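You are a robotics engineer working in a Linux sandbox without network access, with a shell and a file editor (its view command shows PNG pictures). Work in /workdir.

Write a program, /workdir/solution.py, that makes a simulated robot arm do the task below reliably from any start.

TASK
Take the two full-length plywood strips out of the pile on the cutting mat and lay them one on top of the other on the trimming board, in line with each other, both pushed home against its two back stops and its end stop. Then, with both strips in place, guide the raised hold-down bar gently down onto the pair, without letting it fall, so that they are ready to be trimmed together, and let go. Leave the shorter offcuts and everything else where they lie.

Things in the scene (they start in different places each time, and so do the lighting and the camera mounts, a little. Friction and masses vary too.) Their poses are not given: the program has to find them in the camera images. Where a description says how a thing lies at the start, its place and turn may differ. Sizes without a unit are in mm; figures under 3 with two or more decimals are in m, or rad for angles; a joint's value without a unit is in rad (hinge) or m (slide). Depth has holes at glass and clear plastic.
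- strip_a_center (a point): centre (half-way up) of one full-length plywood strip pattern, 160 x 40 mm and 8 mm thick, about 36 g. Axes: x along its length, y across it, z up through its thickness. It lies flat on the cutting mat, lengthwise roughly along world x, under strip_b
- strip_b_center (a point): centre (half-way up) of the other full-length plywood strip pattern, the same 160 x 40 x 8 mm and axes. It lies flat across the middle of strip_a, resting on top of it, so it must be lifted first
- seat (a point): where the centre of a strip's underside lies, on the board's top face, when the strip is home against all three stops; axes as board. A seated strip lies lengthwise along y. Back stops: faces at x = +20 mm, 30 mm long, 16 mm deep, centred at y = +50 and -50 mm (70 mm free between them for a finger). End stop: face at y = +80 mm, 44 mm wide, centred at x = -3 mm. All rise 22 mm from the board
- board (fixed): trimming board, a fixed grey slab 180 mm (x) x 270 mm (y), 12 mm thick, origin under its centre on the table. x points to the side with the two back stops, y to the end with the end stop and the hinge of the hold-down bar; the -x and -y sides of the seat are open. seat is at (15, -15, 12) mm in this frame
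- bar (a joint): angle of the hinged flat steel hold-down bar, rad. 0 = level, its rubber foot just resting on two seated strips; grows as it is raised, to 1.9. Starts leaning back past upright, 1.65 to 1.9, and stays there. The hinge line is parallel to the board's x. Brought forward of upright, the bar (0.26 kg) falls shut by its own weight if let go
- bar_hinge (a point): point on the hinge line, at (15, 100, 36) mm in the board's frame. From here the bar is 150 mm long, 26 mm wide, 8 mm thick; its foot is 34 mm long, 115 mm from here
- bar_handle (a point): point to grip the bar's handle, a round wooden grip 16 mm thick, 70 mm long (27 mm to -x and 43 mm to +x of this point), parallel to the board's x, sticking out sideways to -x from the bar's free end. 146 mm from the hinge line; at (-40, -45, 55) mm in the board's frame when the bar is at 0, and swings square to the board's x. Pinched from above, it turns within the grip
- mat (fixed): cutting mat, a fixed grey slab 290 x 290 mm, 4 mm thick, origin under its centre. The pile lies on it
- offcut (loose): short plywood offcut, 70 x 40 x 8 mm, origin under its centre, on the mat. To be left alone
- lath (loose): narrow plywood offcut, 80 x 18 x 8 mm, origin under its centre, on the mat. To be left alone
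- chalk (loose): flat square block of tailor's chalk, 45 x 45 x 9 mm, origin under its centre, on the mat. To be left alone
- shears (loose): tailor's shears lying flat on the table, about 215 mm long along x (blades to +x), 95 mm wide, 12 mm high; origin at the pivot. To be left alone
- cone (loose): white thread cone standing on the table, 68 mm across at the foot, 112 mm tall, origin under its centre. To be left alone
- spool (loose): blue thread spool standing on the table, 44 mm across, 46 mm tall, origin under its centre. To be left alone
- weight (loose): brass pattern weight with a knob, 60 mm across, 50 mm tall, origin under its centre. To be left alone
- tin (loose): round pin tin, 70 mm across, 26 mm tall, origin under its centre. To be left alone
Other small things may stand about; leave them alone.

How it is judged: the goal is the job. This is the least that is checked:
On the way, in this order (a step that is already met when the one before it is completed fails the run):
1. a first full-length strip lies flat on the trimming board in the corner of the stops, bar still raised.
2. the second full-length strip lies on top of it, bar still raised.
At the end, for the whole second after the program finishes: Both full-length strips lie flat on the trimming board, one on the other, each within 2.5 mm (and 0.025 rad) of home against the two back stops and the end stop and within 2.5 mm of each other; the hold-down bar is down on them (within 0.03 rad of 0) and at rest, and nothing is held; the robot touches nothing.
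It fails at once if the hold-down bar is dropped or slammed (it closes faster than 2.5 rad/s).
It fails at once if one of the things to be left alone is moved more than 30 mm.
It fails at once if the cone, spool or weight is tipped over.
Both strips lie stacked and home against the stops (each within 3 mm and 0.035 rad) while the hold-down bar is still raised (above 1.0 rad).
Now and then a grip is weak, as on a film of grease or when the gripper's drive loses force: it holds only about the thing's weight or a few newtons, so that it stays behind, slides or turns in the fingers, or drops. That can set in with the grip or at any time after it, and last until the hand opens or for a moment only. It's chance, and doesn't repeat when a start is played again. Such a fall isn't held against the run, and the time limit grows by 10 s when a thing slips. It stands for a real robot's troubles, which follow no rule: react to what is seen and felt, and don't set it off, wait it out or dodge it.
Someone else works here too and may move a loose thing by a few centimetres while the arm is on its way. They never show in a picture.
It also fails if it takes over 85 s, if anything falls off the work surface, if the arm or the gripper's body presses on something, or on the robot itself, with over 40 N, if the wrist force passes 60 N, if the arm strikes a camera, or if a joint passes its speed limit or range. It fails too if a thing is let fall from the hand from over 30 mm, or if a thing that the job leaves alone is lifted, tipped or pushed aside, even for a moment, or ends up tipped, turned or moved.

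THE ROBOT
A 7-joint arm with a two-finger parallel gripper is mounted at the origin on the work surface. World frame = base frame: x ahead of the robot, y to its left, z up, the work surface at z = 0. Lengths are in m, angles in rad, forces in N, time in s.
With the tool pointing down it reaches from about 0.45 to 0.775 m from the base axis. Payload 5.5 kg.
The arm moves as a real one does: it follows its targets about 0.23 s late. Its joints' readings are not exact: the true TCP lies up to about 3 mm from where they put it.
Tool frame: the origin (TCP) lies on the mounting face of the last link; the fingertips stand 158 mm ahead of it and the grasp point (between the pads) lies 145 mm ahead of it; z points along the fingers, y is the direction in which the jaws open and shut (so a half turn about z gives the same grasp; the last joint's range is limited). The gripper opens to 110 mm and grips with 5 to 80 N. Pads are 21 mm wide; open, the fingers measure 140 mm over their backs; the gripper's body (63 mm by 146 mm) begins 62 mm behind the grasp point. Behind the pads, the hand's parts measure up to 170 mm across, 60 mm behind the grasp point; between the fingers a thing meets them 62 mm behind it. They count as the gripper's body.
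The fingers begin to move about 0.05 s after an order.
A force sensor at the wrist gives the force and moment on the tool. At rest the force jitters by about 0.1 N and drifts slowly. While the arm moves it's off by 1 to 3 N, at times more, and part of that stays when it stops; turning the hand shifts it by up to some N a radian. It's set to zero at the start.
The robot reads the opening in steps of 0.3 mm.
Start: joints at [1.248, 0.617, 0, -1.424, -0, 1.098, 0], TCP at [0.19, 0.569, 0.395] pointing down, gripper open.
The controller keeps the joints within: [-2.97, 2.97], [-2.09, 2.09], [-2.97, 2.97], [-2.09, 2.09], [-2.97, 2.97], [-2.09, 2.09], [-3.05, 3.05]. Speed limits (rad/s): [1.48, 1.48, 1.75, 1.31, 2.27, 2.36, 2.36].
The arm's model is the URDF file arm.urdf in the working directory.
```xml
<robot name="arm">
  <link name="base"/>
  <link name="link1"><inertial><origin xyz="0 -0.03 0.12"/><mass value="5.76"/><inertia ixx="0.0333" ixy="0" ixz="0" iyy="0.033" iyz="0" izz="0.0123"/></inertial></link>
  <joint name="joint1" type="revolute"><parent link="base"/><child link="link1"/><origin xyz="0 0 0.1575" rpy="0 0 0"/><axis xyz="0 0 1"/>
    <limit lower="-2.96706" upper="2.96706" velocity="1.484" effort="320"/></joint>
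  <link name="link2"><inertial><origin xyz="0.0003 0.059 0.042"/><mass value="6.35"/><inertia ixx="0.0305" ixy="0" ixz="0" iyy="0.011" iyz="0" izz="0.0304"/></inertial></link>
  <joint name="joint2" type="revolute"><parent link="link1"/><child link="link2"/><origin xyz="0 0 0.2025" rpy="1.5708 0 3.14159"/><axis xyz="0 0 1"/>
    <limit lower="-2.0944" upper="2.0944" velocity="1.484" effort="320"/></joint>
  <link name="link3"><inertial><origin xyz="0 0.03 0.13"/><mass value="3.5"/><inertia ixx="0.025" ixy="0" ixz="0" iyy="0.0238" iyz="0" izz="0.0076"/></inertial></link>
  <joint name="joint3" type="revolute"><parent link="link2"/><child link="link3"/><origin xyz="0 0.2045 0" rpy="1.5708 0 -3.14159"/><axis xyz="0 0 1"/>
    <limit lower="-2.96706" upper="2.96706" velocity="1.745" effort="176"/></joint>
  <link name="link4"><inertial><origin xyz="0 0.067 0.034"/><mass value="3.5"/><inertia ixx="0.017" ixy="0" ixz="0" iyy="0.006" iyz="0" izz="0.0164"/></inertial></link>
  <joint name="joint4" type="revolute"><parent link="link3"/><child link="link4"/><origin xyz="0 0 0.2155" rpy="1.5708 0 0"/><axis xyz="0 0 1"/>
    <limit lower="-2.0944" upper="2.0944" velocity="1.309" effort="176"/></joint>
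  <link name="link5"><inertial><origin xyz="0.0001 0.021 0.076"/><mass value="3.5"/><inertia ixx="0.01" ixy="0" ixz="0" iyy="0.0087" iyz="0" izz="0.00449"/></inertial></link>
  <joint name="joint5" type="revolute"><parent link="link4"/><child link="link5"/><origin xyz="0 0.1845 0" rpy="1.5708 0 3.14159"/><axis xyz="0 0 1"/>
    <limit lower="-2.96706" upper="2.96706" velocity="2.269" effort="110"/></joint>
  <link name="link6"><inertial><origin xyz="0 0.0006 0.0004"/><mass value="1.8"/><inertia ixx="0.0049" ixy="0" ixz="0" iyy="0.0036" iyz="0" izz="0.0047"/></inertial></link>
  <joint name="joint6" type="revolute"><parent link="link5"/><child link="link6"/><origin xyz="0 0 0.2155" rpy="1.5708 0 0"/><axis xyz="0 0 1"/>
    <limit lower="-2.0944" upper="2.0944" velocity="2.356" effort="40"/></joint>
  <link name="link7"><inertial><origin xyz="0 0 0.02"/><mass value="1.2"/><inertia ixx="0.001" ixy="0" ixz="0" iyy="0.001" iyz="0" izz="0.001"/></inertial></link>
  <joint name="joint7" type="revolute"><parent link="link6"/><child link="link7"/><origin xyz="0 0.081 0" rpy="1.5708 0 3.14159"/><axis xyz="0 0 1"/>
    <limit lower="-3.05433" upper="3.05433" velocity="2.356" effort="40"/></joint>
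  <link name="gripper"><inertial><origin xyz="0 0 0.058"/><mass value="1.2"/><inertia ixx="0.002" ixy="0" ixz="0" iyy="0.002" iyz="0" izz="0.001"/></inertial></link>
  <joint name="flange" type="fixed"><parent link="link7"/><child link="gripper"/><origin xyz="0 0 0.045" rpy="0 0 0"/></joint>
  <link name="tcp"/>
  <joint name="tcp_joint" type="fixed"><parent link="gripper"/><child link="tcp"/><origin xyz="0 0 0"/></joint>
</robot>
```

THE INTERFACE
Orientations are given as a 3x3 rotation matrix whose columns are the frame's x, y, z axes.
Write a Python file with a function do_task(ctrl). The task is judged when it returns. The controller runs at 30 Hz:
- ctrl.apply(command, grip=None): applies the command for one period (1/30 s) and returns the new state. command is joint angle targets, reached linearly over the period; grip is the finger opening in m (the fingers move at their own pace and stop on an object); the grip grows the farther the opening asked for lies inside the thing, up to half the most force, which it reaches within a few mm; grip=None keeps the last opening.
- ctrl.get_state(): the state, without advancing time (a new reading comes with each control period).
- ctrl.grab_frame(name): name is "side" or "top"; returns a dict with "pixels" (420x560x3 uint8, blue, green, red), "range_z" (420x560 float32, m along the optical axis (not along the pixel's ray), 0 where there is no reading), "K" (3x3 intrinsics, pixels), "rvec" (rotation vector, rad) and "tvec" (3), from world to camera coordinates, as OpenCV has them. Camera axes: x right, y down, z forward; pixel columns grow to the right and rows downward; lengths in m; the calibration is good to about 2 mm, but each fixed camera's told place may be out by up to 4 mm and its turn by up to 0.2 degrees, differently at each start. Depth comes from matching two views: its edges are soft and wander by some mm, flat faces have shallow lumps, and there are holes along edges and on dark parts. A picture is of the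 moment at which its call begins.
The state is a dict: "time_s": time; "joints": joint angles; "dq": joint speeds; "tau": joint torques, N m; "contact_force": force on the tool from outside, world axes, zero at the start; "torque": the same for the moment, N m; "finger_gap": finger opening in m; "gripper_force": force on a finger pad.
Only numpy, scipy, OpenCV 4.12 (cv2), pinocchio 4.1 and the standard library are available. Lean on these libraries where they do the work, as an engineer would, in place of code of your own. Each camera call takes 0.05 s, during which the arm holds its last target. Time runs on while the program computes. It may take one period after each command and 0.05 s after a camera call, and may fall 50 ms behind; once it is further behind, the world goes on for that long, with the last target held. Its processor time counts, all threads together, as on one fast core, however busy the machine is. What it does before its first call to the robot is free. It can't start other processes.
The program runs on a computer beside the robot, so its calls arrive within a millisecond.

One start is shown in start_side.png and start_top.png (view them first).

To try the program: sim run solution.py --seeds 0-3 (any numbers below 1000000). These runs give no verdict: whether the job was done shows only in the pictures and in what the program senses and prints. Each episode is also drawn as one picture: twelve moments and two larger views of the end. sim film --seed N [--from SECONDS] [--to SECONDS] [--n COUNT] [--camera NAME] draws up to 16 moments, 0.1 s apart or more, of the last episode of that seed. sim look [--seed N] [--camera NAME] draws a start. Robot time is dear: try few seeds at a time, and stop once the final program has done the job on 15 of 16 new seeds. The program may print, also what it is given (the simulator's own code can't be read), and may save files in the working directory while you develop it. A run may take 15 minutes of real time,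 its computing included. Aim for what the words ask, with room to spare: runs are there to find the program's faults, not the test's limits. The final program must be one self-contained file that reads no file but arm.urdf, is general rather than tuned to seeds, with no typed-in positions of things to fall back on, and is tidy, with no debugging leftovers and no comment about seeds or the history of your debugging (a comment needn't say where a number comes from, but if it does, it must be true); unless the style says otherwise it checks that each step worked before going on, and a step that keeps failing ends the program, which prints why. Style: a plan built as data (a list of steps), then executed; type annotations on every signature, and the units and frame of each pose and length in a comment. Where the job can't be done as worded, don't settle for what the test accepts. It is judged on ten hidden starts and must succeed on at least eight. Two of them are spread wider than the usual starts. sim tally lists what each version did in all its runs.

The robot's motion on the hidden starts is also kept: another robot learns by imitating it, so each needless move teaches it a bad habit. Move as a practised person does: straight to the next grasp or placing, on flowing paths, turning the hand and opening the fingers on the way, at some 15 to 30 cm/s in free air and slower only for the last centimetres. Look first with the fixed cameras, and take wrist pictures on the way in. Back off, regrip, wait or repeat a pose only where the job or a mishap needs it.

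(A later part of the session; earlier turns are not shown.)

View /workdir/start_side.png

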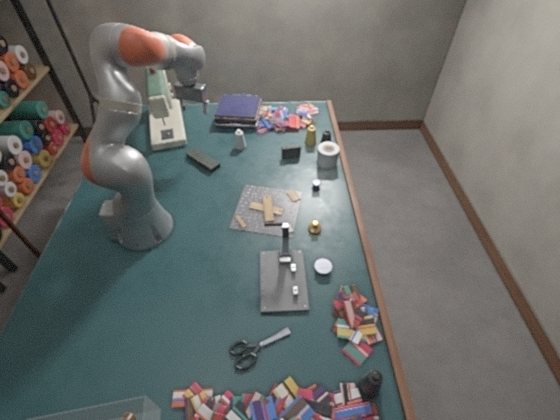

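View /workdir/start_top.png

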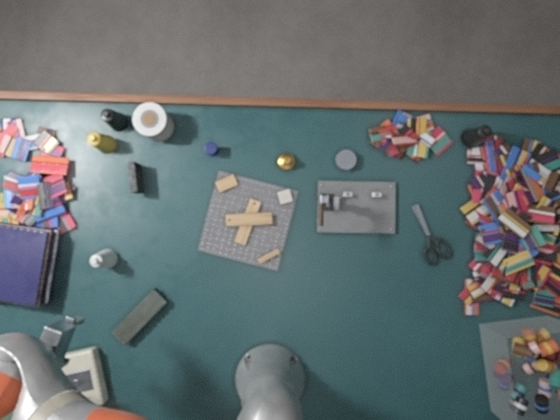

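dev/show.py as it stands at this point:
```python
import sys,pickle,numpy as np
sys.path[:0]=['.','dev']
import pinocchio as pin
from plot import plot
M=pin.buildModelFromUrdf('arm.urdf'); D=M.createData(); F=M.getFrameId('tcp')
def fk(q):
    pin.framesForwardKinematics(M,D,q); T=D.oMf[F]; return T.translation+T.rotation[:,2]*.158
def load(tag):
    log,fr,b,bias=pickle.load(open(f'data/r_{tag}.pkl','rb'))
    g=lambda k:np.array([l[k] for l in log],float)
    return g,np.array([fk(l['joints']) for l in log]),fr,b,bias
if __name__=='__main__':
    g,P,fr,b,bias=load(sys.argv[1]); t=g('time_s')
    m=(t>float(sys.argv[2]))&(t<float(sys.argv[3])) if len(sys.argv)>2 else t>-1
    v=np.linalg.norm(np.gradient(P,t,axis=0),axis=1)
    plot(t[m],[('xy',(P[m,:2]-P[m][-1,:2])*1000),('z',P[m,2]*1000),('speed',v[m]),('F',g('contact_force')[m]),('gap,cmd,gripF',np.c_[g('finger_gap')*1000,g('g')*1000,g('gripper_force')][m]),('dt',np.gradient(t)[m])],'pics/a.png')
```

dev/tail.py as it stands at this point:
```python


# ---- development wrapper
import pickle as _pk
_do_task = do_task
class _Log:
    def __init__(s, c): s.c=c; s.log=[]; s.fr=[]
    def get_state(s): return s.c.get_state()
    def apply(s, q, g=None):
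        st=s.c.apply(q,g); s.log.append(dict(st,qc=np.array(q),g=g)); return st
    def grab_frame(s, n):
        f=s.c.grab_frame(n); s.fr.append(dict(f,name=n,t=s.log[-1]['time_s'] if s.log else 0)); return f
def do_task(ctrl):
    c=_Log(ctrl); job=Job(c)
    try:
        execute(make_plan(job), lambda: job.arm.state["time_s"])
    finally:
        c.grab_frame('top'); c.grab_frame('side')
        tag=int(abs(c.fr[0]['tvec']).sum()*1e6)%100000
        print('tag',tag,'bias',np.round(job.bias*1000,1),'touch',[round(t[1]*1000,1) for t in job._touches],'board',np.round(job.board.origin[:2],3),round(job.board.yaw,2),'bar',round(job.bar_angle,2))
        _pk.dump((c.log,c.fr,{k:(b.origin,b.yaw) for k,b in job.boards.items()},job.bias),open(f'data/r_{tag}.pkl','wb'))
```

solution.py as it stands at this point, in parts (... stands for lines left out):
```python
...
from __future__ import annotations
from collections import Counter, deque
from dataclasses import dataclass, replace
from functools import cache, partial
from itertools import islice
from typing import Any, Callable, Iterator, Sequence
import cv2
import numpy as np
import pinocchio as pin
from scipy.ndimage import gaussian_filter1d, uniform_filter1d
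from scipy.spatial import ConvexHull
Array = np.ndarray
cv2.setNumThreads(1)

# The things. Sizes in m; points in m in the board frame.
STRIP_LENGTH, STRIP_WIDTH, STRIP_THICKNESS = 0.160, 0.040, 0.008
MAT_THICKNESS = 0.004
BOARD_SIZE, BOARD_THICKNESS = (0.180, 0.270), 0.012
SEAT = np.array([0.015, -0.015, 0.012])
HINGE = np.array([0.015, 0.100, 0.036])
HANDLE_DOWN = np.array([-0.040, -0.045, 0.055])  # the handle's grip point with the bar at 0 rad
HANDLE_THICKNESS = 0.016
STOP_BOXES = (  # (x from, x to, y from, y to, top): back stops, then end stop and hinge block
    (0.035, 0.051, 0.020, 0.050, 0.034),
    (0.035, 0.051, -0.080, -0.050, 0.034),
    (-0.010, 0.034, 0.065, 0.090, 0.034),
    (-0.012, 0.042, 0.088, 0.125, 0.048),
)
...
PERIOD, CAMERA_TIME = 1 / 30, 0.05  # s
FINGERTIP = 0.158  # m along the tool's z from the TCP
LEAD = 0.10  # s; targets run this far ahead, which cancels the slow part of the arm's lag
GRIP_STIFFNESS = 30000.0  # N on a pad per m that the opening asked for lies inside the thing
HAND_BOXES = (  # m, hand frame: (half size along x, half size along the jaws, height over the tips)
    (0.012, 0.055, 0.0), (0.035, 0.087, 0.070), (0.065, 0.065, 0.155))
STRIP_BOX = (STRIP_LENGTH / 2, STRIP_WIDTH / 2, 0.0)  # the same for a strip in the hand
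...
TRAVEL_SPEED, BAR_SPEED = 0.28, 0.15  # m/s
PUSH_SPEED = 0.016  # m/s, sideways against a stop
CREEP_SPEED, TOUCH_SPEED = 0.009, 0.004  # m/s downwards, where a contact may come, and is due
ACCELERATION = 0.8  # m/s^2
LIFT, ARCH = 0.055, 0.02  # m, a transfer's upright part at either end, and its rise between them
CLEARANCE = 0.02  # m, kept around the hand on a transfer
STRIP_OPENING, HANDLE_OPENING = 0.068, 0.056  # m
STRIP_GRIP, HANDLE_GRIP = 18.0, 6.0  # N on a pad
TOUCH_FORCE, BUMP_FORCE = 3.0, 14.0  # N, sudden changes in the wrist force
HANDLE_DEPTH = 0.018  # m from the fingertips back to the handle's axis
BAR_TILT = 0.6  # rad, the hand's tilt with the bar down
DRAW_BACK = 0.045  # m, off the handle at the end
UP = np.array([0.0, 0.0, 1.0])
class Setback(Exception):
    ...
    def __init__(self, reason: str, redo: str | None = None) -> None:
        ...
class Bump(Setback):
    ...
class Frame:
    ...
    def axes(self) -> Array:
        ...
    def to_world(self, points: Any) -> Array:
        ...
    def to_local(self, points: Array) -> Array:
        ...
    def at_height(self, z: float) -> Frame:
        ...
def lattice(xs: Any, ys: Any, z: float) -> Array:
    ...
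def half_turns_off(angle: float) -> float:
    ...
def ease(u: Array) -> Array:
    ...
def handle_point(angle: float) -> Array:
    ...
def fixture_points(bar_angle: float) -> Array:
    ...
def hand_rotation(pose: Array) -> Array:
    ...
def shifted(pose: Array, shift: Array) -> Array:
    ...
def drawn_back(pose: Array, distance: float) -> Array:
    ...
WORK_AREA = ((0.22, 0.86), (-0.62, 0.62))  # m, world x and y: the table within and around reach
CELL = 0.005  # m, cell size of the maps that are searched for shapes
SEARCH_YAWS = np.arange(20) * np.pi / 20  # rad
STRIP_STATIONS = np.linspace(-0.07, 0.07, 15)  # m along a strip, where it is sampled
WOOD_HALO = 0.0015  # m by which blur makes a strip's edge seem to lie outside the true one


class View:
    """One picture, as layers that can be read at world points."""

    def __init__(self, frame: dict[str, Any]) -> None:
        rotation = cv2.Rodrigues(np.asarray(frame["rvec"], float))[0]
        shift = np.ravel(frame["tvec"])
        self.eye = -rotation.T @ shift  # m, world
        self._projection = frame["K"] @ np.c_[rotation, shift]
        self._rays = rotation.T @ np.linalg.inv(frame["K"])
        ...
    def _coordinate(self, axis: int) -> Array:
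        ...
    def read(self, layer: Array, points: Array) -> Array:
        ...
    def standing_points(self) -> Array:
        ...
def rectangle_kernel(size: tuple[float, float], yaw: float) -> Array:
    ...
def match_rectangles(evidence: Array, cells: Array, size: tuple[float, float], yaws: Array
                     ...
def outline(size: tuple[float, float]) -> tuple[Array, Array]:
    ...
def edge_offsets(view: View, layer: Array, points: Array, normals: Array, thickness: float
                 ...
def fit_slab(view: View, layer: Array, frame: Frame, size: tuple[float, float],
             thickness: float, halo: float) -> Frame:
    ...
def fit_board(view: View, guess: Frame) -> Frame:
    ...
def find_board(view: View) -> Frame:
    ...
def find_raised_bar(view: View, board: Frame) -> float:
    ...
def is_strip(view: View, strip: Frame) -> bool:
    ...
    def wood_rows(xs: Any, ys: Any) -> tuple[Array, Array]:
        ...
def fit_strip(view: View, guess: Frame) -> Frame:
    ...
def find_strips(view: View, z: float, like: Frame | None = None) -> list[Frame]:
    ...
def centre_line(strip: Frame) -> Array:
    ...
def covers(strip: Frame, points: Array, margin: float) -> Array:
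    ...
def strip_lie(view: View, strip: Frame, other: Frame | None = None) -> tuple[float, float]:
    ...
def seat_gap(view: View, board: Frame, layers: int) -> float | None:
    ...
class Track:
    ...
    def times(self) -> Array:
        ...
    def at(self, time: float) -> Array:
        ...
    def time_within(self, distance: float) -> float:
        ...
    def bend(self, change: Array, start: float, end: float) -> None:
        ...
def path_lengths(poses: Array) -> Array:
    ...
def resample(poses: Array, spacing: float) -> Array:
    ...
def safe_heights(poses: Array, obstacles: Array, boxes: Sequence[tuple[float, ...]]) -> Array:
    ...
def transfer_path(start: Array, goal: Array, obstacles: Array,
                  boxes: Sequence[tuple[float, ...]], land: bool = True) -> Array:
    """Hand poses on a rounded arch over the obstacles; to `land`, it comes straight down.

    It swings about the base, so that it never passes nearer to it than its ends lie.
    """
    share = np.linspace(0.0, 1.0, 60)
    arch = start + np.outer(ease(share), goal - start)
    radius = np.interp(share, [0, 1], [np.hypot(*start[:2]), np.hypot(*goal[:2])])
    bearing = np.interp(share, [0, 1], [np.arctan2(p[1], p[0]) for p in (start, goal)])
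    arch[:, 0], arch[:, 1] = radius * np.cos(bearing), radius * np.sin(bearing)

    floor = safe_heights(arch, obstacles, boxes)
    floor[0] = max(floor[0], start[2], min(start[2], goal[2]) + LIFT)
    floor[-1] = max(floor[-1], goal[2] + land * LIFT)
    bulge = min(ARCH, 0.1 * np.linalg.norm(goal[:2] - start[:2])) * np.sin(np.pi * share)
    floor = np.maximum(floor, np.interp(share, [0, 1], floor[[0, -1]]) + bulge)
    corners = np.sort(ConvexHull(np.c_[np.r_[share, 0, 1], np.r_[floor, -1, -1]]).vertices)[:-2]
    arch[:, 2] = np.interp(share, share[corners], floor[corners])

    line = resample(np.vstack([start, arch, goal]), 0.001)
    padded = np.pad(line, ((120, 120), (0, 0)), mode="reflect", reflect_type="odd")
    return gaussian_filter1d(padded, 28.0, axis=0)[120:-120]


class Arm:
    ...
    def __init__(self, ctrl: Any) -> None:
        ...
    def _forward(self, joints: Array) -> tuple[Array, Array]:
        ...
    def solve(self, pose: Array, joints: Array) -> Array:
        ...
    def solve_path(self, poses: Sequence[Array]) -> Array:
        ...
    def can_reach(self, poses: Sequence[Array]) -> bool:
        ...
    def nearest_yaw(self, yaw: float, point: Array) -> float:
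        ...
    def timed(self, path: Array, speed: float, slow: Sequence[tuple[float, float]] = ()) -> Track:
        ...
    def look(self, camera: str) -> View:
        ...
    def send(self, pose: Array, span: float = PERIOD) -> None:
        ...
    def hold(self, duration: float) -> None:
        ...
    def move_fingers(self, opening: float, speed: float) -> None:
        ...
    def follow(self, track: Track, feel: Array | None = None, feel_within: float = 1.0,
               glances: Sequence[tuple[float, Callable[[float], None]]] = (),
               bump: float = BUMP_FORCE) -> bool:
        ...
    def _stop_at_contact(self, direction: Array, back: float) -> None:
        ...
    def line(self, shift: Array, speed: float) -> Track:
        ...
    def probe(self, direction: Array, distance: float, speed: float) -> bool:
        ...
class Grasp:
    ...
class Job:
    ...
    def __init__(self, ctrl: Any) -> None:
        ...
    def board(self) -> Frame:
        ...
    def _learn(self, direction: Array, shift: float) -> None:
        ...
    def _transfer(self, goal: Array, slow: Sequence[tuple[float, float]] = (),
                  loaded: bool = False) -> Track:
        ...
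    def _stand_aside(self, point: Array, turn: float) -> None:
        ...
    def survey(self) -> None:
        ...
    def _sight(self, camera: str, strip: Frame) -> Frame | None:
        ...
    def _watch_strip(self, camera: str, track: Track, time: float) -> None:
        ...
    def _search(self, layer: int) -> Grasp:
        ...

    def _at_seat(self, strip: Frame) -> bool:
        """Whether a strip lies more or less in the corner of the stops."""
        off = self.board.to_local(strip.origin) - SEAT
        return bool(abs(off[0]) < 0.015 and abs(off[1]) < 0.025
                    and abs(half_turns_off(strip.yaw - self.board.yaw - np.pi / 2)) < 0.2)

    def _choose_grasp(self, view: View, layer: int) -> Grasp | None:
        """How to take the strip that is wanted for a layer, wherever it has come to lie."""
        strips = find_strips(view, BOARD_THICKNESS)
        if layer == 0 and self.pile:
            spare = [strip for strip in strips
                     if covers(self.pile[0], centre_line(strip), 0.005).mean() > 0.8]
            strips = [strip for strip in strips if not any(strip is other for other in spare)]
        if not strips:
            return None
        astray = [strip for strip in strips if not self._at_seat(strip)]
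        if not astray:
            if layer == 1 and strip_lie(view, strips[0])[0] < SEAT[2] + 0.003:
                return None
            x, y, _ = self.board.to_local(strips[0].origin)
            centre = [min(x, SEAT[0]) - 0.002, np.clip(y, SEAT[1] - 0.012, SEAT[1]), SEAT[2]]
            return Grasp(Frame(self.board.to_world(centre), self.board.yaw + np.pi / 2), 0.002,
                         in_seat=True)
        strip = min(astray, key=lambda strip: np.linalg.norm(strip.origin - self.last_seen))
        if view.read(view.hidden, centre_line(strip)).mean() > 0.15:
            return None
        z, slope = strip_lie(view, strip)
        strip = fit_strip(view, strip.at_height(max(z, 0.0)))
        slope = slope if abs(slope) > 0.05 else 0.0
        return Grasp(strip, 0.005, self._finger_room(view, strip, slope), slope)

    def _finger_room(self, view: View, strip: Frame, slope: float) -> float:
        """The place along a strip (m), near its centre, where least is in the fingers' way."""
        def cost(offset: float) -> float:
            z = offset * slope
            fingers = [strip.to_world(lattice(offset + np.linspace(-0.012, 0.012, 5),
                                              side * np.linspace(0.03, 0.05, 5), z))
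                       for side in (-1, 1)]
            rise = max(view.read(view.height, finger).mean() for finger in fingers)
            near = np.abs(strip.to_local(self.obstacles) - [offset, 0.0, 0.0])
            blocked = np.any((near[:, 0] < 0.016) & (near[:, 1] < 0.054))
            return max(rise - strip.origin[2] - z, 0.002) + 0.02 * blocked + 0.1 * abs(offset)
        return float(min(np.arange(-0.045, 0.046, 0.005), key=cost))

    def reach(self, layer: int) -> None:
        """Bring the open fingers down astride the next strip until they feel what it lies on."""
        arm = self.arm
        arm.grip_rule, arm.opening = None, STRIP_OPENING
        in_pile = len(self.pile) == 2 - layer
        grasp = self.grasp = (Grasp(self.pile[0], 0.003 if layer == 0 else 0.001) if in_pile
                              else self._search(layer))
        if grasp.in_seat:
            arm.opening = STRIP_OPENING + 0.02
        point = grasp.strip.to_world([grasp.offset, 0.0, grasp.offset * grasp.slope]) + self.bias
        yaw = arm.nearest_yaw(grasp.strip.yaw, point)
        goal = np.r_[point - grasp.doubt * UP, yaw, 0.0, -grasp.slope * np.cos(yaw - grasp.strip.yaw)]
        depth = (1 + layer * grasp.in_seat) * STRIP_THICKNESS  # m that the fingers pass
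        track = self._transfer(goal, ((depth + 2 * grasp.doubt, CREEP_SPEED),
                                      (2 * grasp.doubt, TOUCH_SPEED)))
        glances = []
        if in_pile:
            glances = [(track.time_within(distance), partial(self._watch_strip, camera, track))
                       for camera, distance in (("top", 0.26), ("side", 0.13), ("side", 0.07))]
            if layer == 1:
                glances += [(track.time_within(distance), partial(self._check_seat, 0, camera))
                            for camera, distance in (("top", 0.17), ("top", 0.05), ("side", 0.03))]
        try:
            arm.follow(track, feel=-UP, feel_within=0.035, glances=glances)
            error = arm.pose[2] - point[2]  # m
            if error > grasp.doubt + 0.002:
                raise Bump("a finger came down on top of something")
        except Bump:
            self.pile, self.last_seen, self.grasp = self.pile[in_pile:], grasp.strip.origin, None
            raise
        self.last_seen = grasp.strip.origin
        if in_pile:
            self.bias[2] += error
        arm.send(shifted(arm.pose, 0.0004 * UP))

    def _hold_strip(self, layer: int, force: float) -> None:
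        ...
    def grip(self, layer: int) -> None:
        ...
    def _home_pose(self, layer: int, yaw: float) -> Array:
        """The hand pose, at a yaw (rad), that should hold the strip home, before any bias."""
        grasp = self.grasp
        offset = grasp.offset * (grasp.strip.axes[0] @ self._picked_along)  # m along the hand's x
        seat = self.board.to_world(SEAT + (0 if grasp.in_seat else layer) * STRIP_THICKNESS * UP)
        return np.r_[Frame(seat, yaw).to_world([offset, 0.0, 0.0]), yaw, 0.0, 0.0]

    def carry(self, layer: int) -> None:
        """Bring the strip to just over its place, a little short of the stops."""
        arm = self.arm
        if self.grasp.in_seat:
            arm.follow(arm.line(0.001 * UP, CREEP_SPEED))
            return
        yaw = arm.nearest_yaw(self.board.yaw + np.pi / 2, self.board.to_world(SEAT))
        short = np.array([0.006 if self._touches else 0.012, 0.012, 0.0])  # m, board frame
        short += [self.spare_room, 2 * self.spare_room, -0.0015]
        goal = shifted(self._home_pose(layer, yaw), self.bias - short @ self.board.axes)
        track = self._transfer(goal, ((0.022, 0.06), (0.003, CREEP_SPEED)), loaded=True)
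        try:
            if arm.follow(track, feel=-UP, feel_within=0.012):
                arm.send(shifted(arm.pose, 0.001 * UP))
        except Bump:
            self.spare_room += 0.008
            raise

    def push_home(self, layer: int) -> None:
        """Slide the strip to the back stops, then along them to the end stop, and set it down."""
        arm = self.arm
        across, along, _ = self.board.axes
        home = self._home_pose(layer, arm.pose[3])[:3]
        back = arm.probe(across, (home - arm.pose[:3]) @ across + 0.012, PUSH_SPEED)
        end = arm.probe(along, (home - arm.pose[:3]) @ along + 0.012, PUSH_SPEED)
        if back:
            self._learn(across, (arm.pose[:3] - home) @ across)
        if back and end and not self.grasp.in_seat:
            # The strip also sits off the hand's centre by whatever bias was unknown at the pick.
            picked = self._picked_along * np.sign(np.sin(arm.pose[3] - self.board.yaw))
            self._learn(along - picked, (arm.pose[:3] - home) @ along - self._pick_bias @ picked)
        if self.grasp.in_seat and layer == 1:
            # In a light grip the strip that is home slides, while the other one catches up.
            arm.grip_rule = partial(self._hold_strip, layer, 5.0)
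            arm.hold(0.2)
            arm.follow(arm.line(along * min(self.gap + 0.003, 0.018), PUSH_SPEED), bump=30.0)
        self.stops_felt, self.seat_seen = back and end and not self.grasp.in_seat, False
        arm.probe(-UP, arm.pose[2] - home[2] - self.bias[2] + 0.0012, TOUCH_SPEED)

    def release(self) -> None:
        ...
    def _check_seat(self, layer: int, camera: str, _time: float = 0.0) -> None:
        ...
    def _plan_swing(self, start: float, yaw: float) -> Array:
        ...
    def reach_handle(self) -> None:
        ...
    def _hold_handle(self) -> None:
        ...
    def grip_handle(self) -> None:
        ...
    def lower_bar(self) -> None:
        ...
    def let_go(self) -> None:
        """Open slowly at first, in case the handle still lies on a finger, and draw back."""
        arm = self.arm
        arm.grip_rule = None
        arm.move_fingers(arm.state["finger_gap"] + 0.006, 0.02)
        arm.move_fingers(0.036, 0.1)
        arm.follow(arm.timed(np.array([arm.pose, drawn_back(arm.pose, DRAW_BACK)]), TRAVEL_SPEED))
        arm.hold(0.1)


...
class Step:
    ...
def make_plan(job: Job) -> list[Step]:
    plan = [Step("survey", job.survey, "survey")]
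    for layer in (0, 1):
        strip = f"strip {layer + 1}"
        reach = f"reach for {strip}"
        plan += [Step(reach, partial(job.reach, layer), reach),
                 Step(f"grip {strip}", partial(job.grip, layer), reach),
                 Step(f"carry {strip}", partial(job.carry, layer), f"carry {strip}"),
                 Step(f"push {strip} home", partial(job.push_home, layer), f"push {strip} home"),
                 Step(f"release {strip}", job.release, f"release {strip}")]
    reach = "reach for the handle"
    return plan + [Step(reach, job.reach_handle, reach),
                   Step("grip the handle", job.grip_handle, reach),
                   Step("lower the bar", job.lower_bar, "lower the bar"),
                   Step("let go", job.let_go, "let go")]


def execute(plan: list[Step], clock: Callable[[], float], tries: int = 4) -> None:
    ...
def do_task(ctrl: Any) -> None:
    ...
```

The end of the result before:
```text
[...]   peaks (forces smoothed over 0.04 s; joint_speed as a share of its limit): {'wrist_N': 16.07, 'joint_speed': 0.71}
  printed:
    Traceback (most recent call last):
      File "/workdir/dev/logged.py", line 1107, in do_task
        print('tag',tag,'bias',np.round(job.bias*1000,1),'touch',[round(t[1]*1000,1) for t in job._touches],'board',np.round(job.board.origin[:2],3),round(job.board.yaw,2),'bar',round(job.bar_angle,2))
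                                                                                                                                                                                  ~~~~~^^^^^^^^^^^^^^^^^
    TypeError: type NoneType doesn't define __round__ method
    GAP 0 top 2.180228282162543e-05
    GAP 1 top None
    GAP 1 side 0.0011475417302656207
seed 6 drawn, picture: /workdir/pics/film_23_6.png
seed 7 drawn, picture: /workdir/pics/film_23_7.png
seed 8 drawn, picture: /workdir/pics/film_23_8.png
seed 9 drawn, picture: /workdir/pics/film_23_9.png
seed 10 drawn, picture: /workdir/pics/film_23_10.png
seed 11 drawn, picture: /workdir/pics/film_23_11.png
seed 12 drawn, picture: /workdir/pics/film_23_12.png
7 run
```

```bash
cd /workdir; wc -l solution.py; grep -c "def " solution.py; grep "def \|^class" solution.py | sort | uniq -d; cat > dev/tail.py <<'E'


# ---- development wrapper: logging and injected faults
import pickle as _pk
class _Log:
    def __init__(s, c): s.c=c; s.log=[]; s.fr=[]; s.weak=None
    def get_state(s): return s.c.get_state()
    def apply(s, q, g=None):
        t=s.log[-1]['time_s'] if s.log else 0
        if s.weak and s.weak[0]<=t<s.weak[1] and g<s.weak[2]: g=s.weak[2]
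        st=s.c.apply(q,g); s.log.append(dict(st,qc=np.array(q),g=g)); return st
    def grab_frame(s, n):
        f=s.c.grab_frame(n); s.fr.append(dict(f,name=n,t=s.log[-1]['time_s'] if s.log else 0)); return f
def do_task(ctrl):
    c=_Log(ctrl); job=Job(c); plan=make_plan(job)
    todo=dict(FAULTS)
    def wrap(st):
        def run():
            f=todo.pop(st.name,None)
            if f:
                t=job.arm.state['time_s']; print('INJECT',st.name,f)
                if f[0]=='weak': c.weak=(t+f[1],t+f[1]+f[2],f[3])
                if f[0]=='move':
                    p=job.pile[0]; job.pile[0]=Frame(p.origin+[f[1],f[2],0],p.yaw+f[3]); w=job._watch_strip; n=[f[4]]
                    def ws(*a):
                        n[0]-=1
                        if n[0]<0: w(*a)
                    job._watch_strip=ws
                if f[0]=='shift':
                    job.arm.follow(job.arm.line(np.array(f[1:])@job.board.axes,.03)); job.arm.hold(.2)
            st.action()
        return replace(st,action=run)
    try:
        execute([wrap(s) for s in plan], lambda: job.arm.state["time_s"])
    finally:
        c.grab_frame('top'); c.grab_frame('side')
        tag=int(abs(c.fr[0]['tvec']).sum()*1e6)%100000
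        _pk.dump((c.log,c.fr,{k:(b.origin,b.yaw) for k,b in job.boards.items()},job.bias),open(f'data/r_{tag}.pkl','wb'))
        print('tag',tag,'bias',np.round(job.bias*1000,1),'touch',np.round([t[1]*1000 for t in job._touches],1),'board',np.round(job.board.origin[:2],3),round(job.board.yaw,2))
E
cat > dev/run.sh <<'E'
cd /workdir; (cat solution.py dev/tail.py; echo "FAULTS={$2}") > dev/logged.py; sim run dev/logged.py --seeds $1
E
sh dev/run.sh 1 "'carry strip 1':('weak',0.0,0.5,0.0402),'reach for strip 2':('move',.025,-.02,.15,0),'carry strip 2':('weak',1.2,0.4,0.0402)"
```

```text
1087 solution.py
86
    def __init__(self, ctrl: Any) -> None:
seed 1: ran (49.8 s, 0.08 s of it while the program computed)
  peaks (forces smoothed over 0.04 s; joint_speed as a share of its limit): {'wrist_N': 21.41, 'joint_speed': 0.72}
  printed:
      0.0 s  survey: done
      4.6 s  reach for strip 1: done
      5.1 s  grip strip 1: done
    INJECT carry strip 1 ('weak', 0.0, 0.5, 0.0402)
      5.9 s  carry strip 1: the strip is not between the fingers
     12.1 s  reach for strip 1: done
     12.5 s  grip strip 1: done
     16.8 s  carry strip 1: done
     19.5 s  push strip 1 home: done
     19.7 s  release strip 1: done
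    INJECT reach for strip 2 ('move', 0.025, -0.02, 0.15, 0)
    The strip now lies 32 mm from where it was.
    GAP 0 top 0.0015766509807330707
     24.5 s  reach for strip 2: done
     25.0 s  grip strip 2: done
    INJECT carry strip 2 ('weak', 1.2, 0.4, 0.0402)
     26.9 s  carry strip 2: the strip is not between the fingers
     34.1 s  reach for strip 2: done
     34.6 s  grip strip 2: done
     38.2 s  carry strip 2: done
     40.9 s  push strip 2 home: done
     41.1 s  release strip 2: done
    GAP 1 top None
    GAP 1 side 0.0007823547265747135
     43.3 s  reach for the handle: done
     44.1 s  grip the handle: done
     47.2 s  lower the bar: done
     48.4 s  let go: done
    tag 76743 bias [ 3.1 -9.  -0.6] touch [ 2.  -4.9  2.  -3.6] board [ 0.583 -0.193] 0.13
seed 1 drawn, picture: /workdir/pics/film_24_1.png
1 run
```

```bash
cd /workdir; python3 dev/show.py 76743; sim film --seed 1 --from 25.8 --to 35 --n 12 --camera side
```

View /workdir/pics/a.png

View /workdir/pics/film_24_1.png

```text
picture: /workdir/pics/part_0_1.png
```

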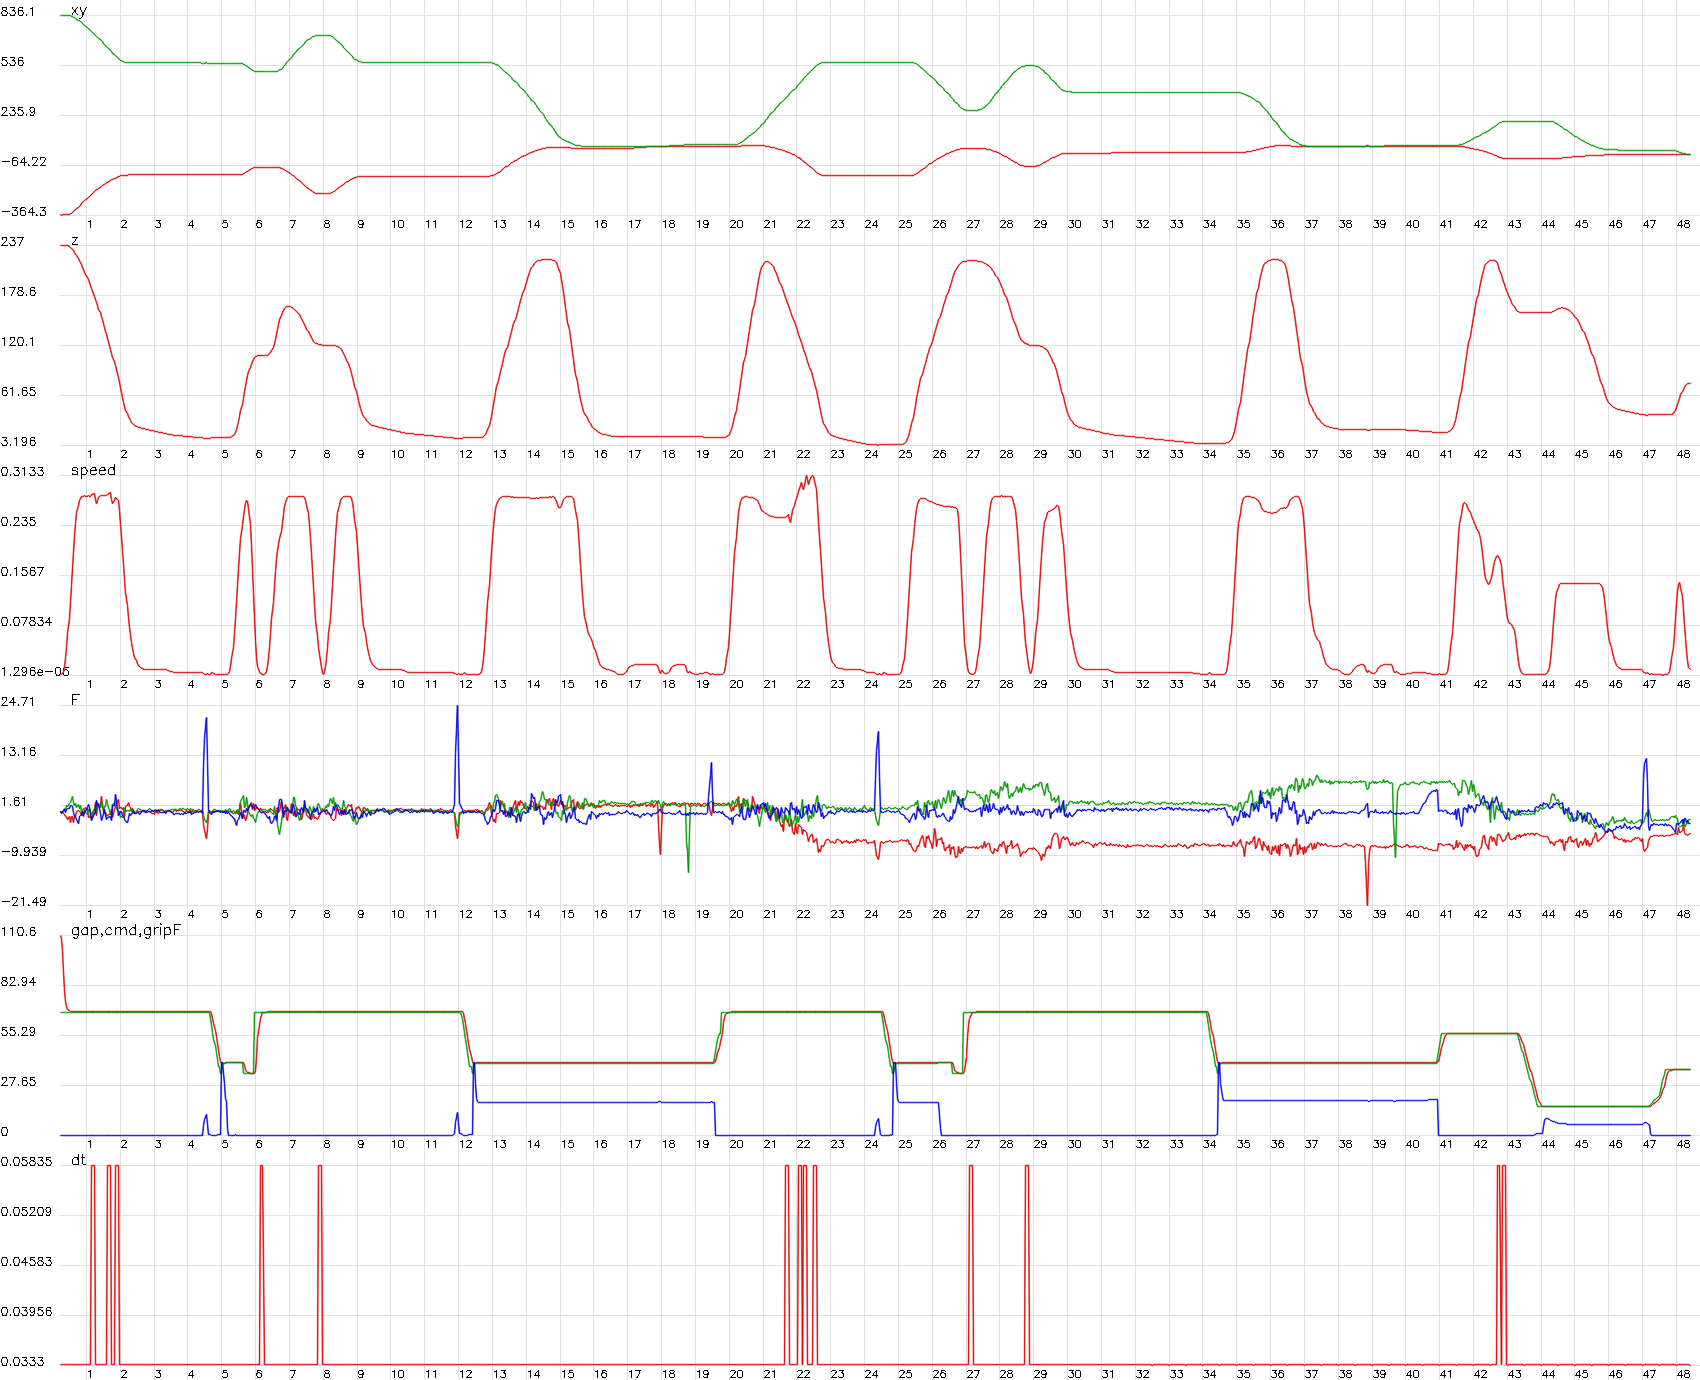

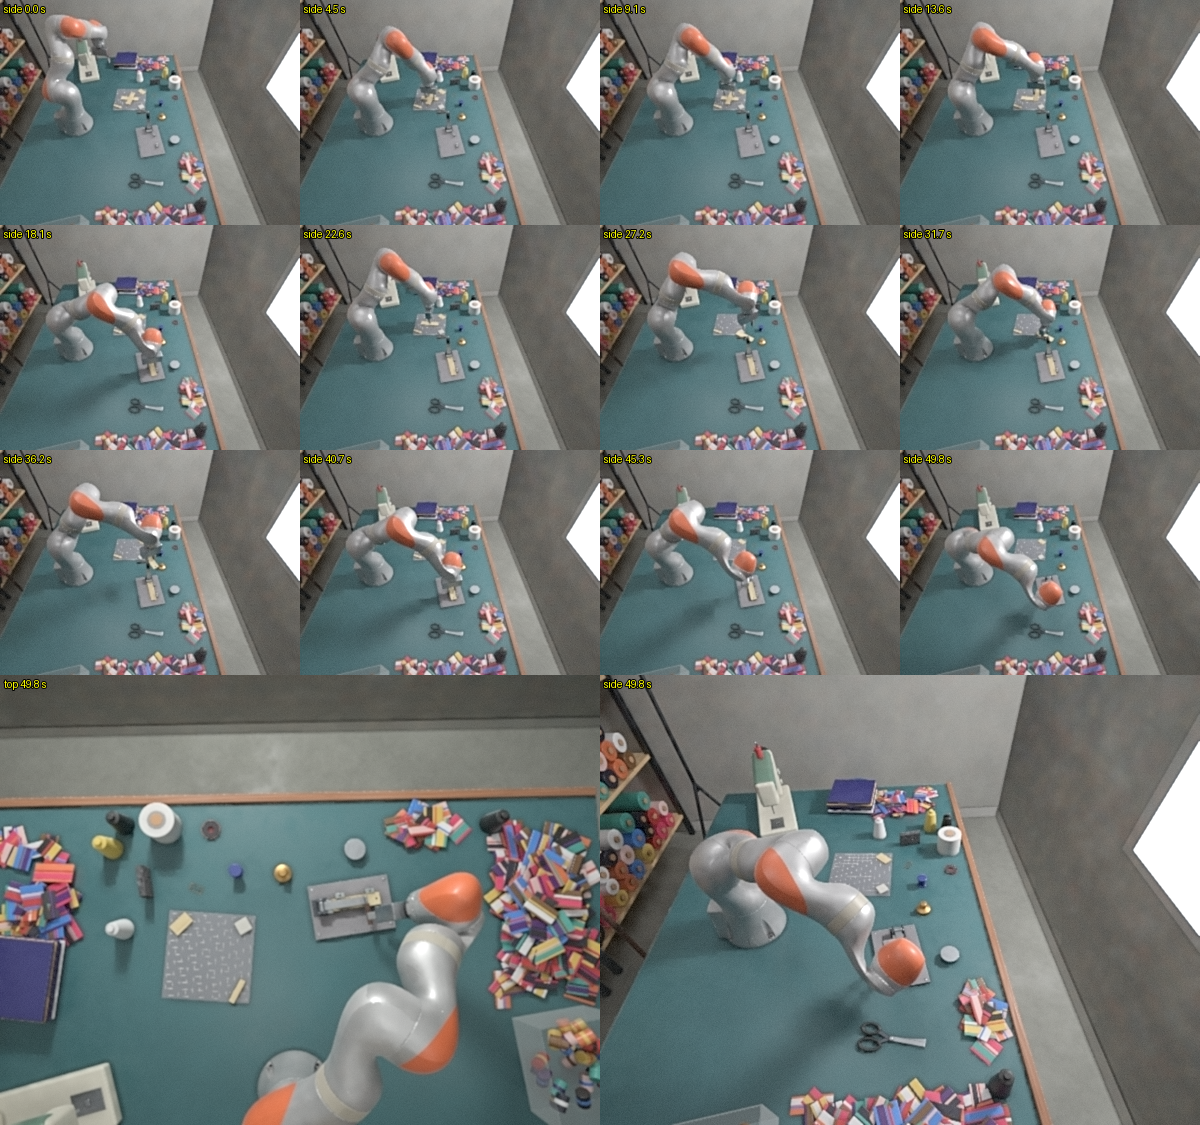

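```bash
cd /workdir; cat > dev/gap.py <<'E'
import sys,pickle,glob,numpy as np,cv2
sys.path[:0]=['.','dev']
import solution as S
np.set_printoptions(precision=1,suppress=True)
ims=[]
for fn in sorted(glob.glob('data/r_*.pkl')):
    log,fr,b,bias=pickle.load(open(fn,'rb'))
    top=S.View(fr[0]); B={k:S.Frame(*v) for k,v in b.items()}
    lum=cv2.cvtColor(fr[0]['pixels'],cv2.COLOR_BGR2GRAY).astype(np.float32)
    L=S.fit_slab(top,lum,B['top'].at_height(.012),S.BOARD_SIZE,0,0)
    print(fn,B['top'].origin*1000,'lum-tint',B['top'].to_local(L.origin)[:2]*1000)
    for f in fr[2:-2]:
        v=S.View(f); bd=B[f['name']]; seat=S.Frame(bd.to_world(S.SEAT),bd.yaw); layers=1+(f['t']>fr[-3]['t']-1)
        p,n=S.outline((.04,.16)); o,c,seen=S.edge_offsets(v,v.warmth,seat.to_world(p+S.WOOD_HALO*n),n@seat.axes,.008*layers)
        parts=[n[:,1]<0,(n[:,0]<0)&(p[:,1]<-.04),(n[:,0]<0)&(p[:,1]>.03),(n[:,0]>0)&(abs(p[:,1])<.03),n[:,1]>0]
        r=np.array([np.median(o[k&seen])*1000 if (k&seen).sum()>3 and np.median(c[k&seen])>6 else np.nan for k in parts])
        if not np.isnan(r).all(): print('   ',f['name'],round(f['t'],1),layers,r,round(np.median(c[seen])))
        if f is fr[-3]: ims.append(v.read(f['pixels'],bd.to_world(S.lattice(np.arange(.1,-.1,-.0007),np.arange(.15,-.15,-.0007),.02))))
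    v=S.View(fr[-2]); ims.append(v.read(fr[-2]['pixels'],B['top'].to_world(S.lattice(np.arange(.1,-.1,-.0007),np.arange(.15,-.15,-.0007),.028))))
cv2.imwrite('pics/a.png',np.vstack([np.hstack(ims[i:i+4]) for i in range(0,len(ims)-3,4)]))
E
python3 dev/gap.py
```

View /workdir/pics/a.png

```text
data/r_19649.pkl [521.  248.1   0. ] lum-tint [-0.3 -0. ]
    top 15.3 1 [ nan  nan -0.2 -0.9 -0.5] 40
    top 15.7 1 [-0.5  0.3 -0.3 -0.7 -0.9] 41
    top 27.3 2 [-0.5  0.3  1.  -0.9 -1.1] 41
data/r_76743.pkl [ 583. -193.    0.] lum-tint [0.3 0.5]
    top 21.7 1 [ 0.3  0.7  1.5 -0.5 -3. ] 46
    top 22.1 1 [ 0.3  0.8  1.6 -0.6 -3.1] 46
    side 22.2 1 [ 2.2  0.4  1.2 -0.9  0. ] 44
    side 22.5 1 [ 1.8  0.4  1.2 -0.9 -0.1] 44
    top 27.1 1 [ 0.2  0.7  1.8 -0.6  nan] 46
    top 28.8 1 [ 0.2  0.7  1.5 -0.6 -3.1] 46
    top 42.7 2 [0.6 nan nan nan nan] 39
    side 42.9 2 [ 0.6  0.4  0.8 -0.2 -2.7] 40
data/r_79200.pkl [ 586.4 -180.8    0. ] lum-tint [0.  0.4]
    top 15.5 1 [ 0.3 -0.1  0.8 -0.7 -3.8] 46
    top 15.9 1 [ 0.4 -0.   1.1 -0.7 -3.8] 46
    side 16.0 1 [ 0.9 -0.2  0.6 -0.4  1. ] 44
    side 16.3 1 [ 0.9 -0.2  0.6 -0.4  1. ] 43
    top 28.0 2 [0.8 nan nan nan nan] 42
    side 28.0 2 [-1.1  0.7  1.  -0.  -2.5] 44
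data/r_81282.pkl [504.2 256.2   0. ] lum-tint [-0.2 -0.4]
    top 15.7 1 [ nan -0.2 -0.1 -0.6 -1.2] 51
    top 16.2 1 [-0.3 -0.3 -0.3 -0.5 -1.1] 52
    side 16.6 1 [ nan  nan  nan -1.1  1. ] 31
    top 27.6 2 [-0.7 -0.3 -0.2 -0.1 -0.8] 45
data/r_88979.pkl [ 500.8 -222.1    0. ] lum-tint [-0.2  1. ]
    top 15.3 1 [-1.3 -0.1  0.5 -1.3 -3.3] 40
    top 15.7 1 [-1.1  0.   0.5 -1.2 -3.3] 44
    side 15.8 1 [ 0.7 -0.3 -0.  -0.8 -1.1] 37
    side 16.1 1 [ 0.8 -0.4 -0.1 -0.8 -0.6] 38
    top 28.2 2 [-0.3  0.6  nan -1.   nan] 45
data/r_97232.pkl [424.5 258.9   0. ] lum-tint [-0.1 -0.3]
    top 15.8 1 [ nan  nan -0.8 -0.9 -1.1] 45
    side 16.0 1 [ 1.9 -0.6  nan  nan  nan] 33
    top 27.2 2 [-0.3 -0.3 -0.4 -0.8 -1.6] 47
```

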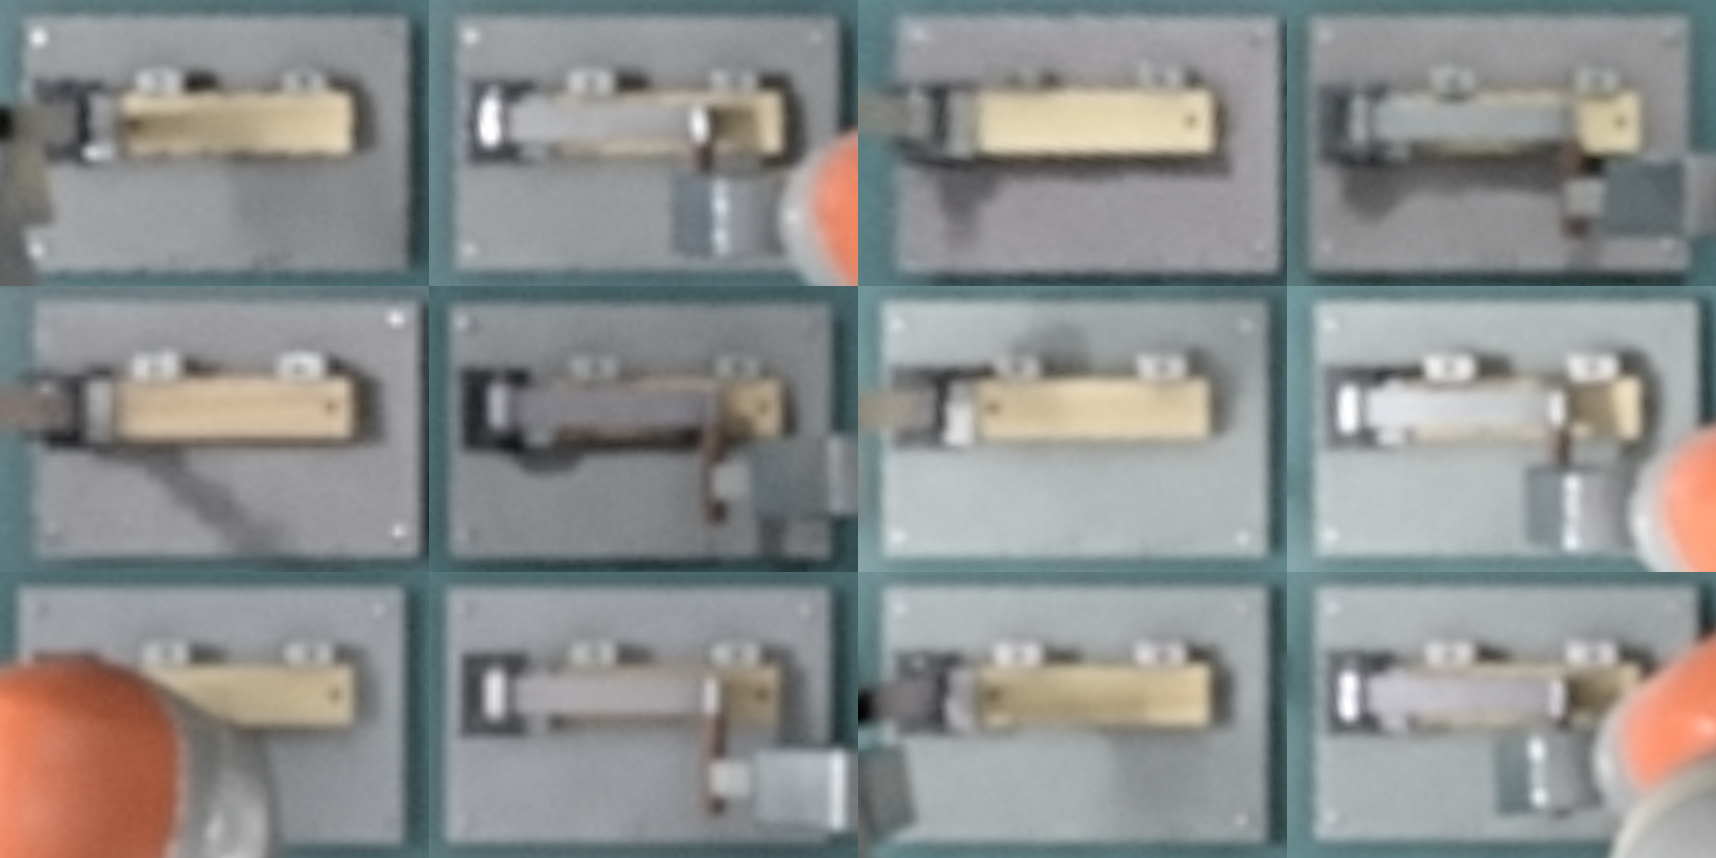

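```bash
cd /workdir; python3 - <<'E'
s=open('solution.py').read()
def rep(a,b,new):
    global s
    i=s.index(a); j=s.index(b,i); s=s[:i]+new+s[j:]
def sub(a,b):
    global s
    assert s.count(a)==1,(a,s.count(a)); s=s.replace(a,b)
sub('min(start[2], goal[2]) + LIFT)','min(start[2], SEAT[2] + STRIP_THICKNESS) + LIFT)')
sub('''HINGE = np.array''','''REST = np.array([-0.060, -0.030, 0.012])  # beside the seat, where a strip can be taken afresh
HINGE = np.array''')
rep('    def _choose_grasp','    def reach(self','''    def _choose_grasp(self, view: View, layer: int) -> Grasp | None:
        """How to take the strip that is wanted for a layer, wherever it has come to lie."""
        strips = find_strips(view, BOARD_THICKNESS)
        if self.pile and strips:
            likeness = [covers(self.pile[0], centre_line(strip), 0.0).mean() for strip in strips]
            if len(strips) == 2 or likeness[0] > 0.8:
                self.pile = [strips.pop(int(np.argmax(likeness))).at_height(MAT_THICKNESS)]
        astray = [strip for strip in strips if not self._at_seat(strip)]
        seated = [strip for strip in strips if self._at_seat(strip)]
        if layer == 1 and len(astray) == 2:
            raise Setback("strip 1 has been knocked out of its place", "reach for strip 1")
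        if seated and (layer == 0 or not astray and self._looks_stacked(view, seated[0])):
            x, y, _ = self.board.to_local(seated[0].origin)
            centre = [min(x, SEAT[0]) - 0.002, np.clip(y, SEAT[1] - 0.012, SEAT[1]), SEAT[2]]
            return Grasp(Frame(self.board.to_world(centre), self.board.yaw + np.pi / 2), 0.002,
                         in_seat=True)
        if not astray:
            return None
        strip = max(astray, key=lambda strip: strip_lie(view, strip)[0])
        if view.read(view.hidden, centre_line(strip)).mean() > 0.3:
            return None
        z, slope = strip_lie(view, strip)
        strip = fit_strip(view, strip.at_height(max(z + DEPTH_SAG, 0.0)))
        slope = slope if abs(slope) > 0.06 else 0.0
        return Grasp(strip, 0.004, self._finger_room(view, strip, slope, seated + self.pile), slope)

    def _looks_stacked(self, view: View, strip: Frame) -> bool:
        """Whether the second strip can be lying squarely on the first, at the stops."""
        return bool(np.linalg.norm((self.last_seen - strip.origin)[:2]) < 0.2
                    and strip_lie(view, strip)[0] > SEAT[2] + 0.002)

    def _finger_room(self, view: View, strip: Frame, slope: float, others: list[Frame]) -> float:
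        """The place along a strip (m), near its centre, where least is in the fingers' way."""
        def cost(offset: float) -> float:
            z = offset * slope
            rise = loose = 0.0
            for side in (-1, 1):
                finger = strip.to_world(lattice(offset + np.linspace(-0.012, 0.012, 5),
                                                side * np.linspace(0.034, 0.05, 5), z))
                rise = max(rise, view.read(view.height, finger).mean() - strip.origin[2] - z)
                scraps = view.read(view.wood, finger) > 0.15
                for other in others:
                    scraps &= ~covers(other, finger, 0.014)
                loose = max(loose, scraps.mean())
            near = np.abs(strip.to_local(self.obstacles) - [offset, 0.0, 0.0])
            blocked = np.any((near[:, 0] < 0.016) & (near[:, 1] < 0.052))
            return max(rise, 0.004) + 0.015 * loose + 0.02 * blocked + 0.12 * abs(offset)
        return float(min(np.linspace(-0.05, 0.05, 21), key=cost))

''')
sub('''

class View:''','''DEPTH_SAG = 0.0015  # m by which soft depth edges make a strip's top read low


class View:''')
rep('    def carry(self','    def push_home','''    def carry(self, layer: int) -> None:
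        """Bring the strip to just over its place, a little short of the stops."""
        arm = self.arm
        if self.grasp.in_seat:
            arm.follow(arm.line(0.001 * UP, CREEP_SPEED))
            return
        yaw = arm.nearest_yaw(self.board.yaw + np.pi / 2, self.board.to_world(SEAT))
        short = np.array([0.006 if self._touches else 0.012, 0.012, 0.0])  # m, board frame
        short += [self.spare_room, 2 * self.spare_room, -0.0015]
        goal = shifted(self._home_pose(layer, yaw), self.bias - short @ self.board.axes)
        # Held off its centre, the strip would put a finger on a back stop.
        awkward = abs(self.grasp.offset) > 0.008
        if awkward:
            goal[:3] = self.board.to_world(REST) + self.bias
        track = self._transfer(goal, ((0.022, 0.06), (0.003, CREEP_SPEED)), loaded=True)
        try:
            if arm.follow(track, feel=-UP, feel_within=0.012):
                arm.send(shifted(arm.pose, 0.001 * UP))
        except Bump:
            self.spare_room += 0.008
            raise
        if awkward:
            self.release()
            self.grasp = None
            raise Setback("the strip was held off its centre and is taken afresh",
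                          f"reach for strip {layer + 1}")

''')
sub('self.stops_felt, self.seat_seen = back and end and not self.grasp.in_seat, False','self.stops_felt, self.seat_seen = back and end, False')
sub('''        arm.follow(arm.timed(np.array([arm.pose, drawn_back(arm.pose, DRAW_BACK)]), TRAVEL_SPEED))
        arm.hold(0.1)
''','''        clear = drawn_back(self.swing[-1], DRAW_BACK + 0.005)
        arm.follow(arm.timed(np.array([arm.pose, clear]), TRAVEL_SPEED))

    def check_bar(self) -> None:
        """See that the bar has stayed down: nothing tall stands over the seat or the hinge."""
        view = self.arm.look("top")
        bar = self.board.to_world(HINGE + lattice([-0.004, 0.0, 0.004], np.linspace(-0.1, 0, 11), 0.004))
        height = view.read(view.height, bar)
        print("BAR", np.round(height[1] * 1000))
''')
sub('''Step("let go", job.let_go, "let go")]''','''Step("let go", job.let_go, "let go"),
                   Step("check the bar", job.check_bar, "check the bar")]''')
open('solution.py','w').write(s)
E
F='GAP\|done'
sh dev/run.sh 3 "'carry strip 1':('weak',1.9,0.3,0.0402),'release strip 2':('shift',-.004,-.008,0)"; sh dev/run.sh 2 "'reach for strip 1':('move',.02,.025,-.1,2),'carry strip 1':('weak',1.45,0.3,0.0402),'carry strip 2':('weak',2.1,0.3,0.0402),'lower the bar':('weak',0.2,5,0.0163)"
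```

```text
seed 3: ran (51.29 s, 0.12 s of it while the program computed)
  peaks (forces smoothed over 0.04 s; joint_speed as a share of its limit): {'wrist_N': 18.48, 'joint_speed': 0.7}
  printed:
      0.0 s  survey: done
      4.7 s  reach for strip 1: done
      5.2 s  grip strip 1: done
    INJECT carry strip 1 ('weak', 1.9, 0.3, 0.0402)
      7.7 s  carry strip 1: the strip is not between the fingers
     11.9 s  reach for strip 1: done
     12.4 s  grip strip 1: done
     15.3 s  carry strip 1: done
     18.2 s  push strip 1 home: done
     18.4 s  release strip 1: done
    GAP 0 top 0.000358306904970538
     23.2 s  reach for strip 2: done
     23.7 s  grip strip 2: done
     27.9 s  carry strip 2: done
     30.7 s  push strip 2 home: done
    INJECT release strip 2 ('shift', -0.004, -0.008, 0)
     31.6 s  release strip 2: done
    GAP 1 top 0.005672995965876821
     33.5 s  reach for the handle: strip 2 is not home
     38.4 s  reach for strip 2: done
     39.0 s  grip strip 2: done
     39.3 s  carry strip 2: done
     42.4 s  push strip 2 home: done
     42.6 s  release strip 2: done
    GAP 1 top 0.0009842171054214824
     44.8 s  reach for the handle: done
     45.5 s  grip the handle: done
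     48.7 s  lower the bar: done
     49.8 s  let go: done
    BAR [41. 43. 41. 38. 38. 41. 41. 41. 38. 40. 41.]
     49.8 s  check the bar: done
    tag 88979 bias [-0.6  2.6 -0.7] touch [-0.7  0.4 -0.6  2.  -0.6] board [ 0.501 -0.222] 0.02
seed 3 drawn, picture: /workdir/pics/film_25_3.png
1 run
seed 2: ran (21.13 s, 0.08 s of it while the program computed)
  peaks (forces smoothed over 0.04 s; joint_speed as a share of its limit): {'wrist_N': 27.4, 'joint_speed': 0.43}
  printed:
      0.0 s  survey: done
    INJECT reach for strip 1 ('move', 0.02, 0.025, -0.1, 2)
    The strip now lies 32 mm from where it was.
      4.1 s  reach for strip 1: the strip was moved
      7.2 s  reach for strip 1: done
      7.6 s  grip strip 1: done
    INJECT carry strip 1 ('weak', 1.45, 0.3, 0.0402)
      9.7 s  carry strip 1: the strip is not between the fingers
     11.5 s  reach for strip 1: a finger came down on top of something
     15.6 s  reach for strip 1: a finger came down on top of something
     19.7 s  reach for strip 1: a finger came down on top of something
    Giving up: 'reach for strip 1' failed 4 times, last because a finger came down on top of something.
    tag 19649 bias [ 0.   0.  -0.5] touch [] board [0.521 0.248] -0.12
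seed 2 drawn, picture: /workdir/pics/film_26_2.png
1 run
```

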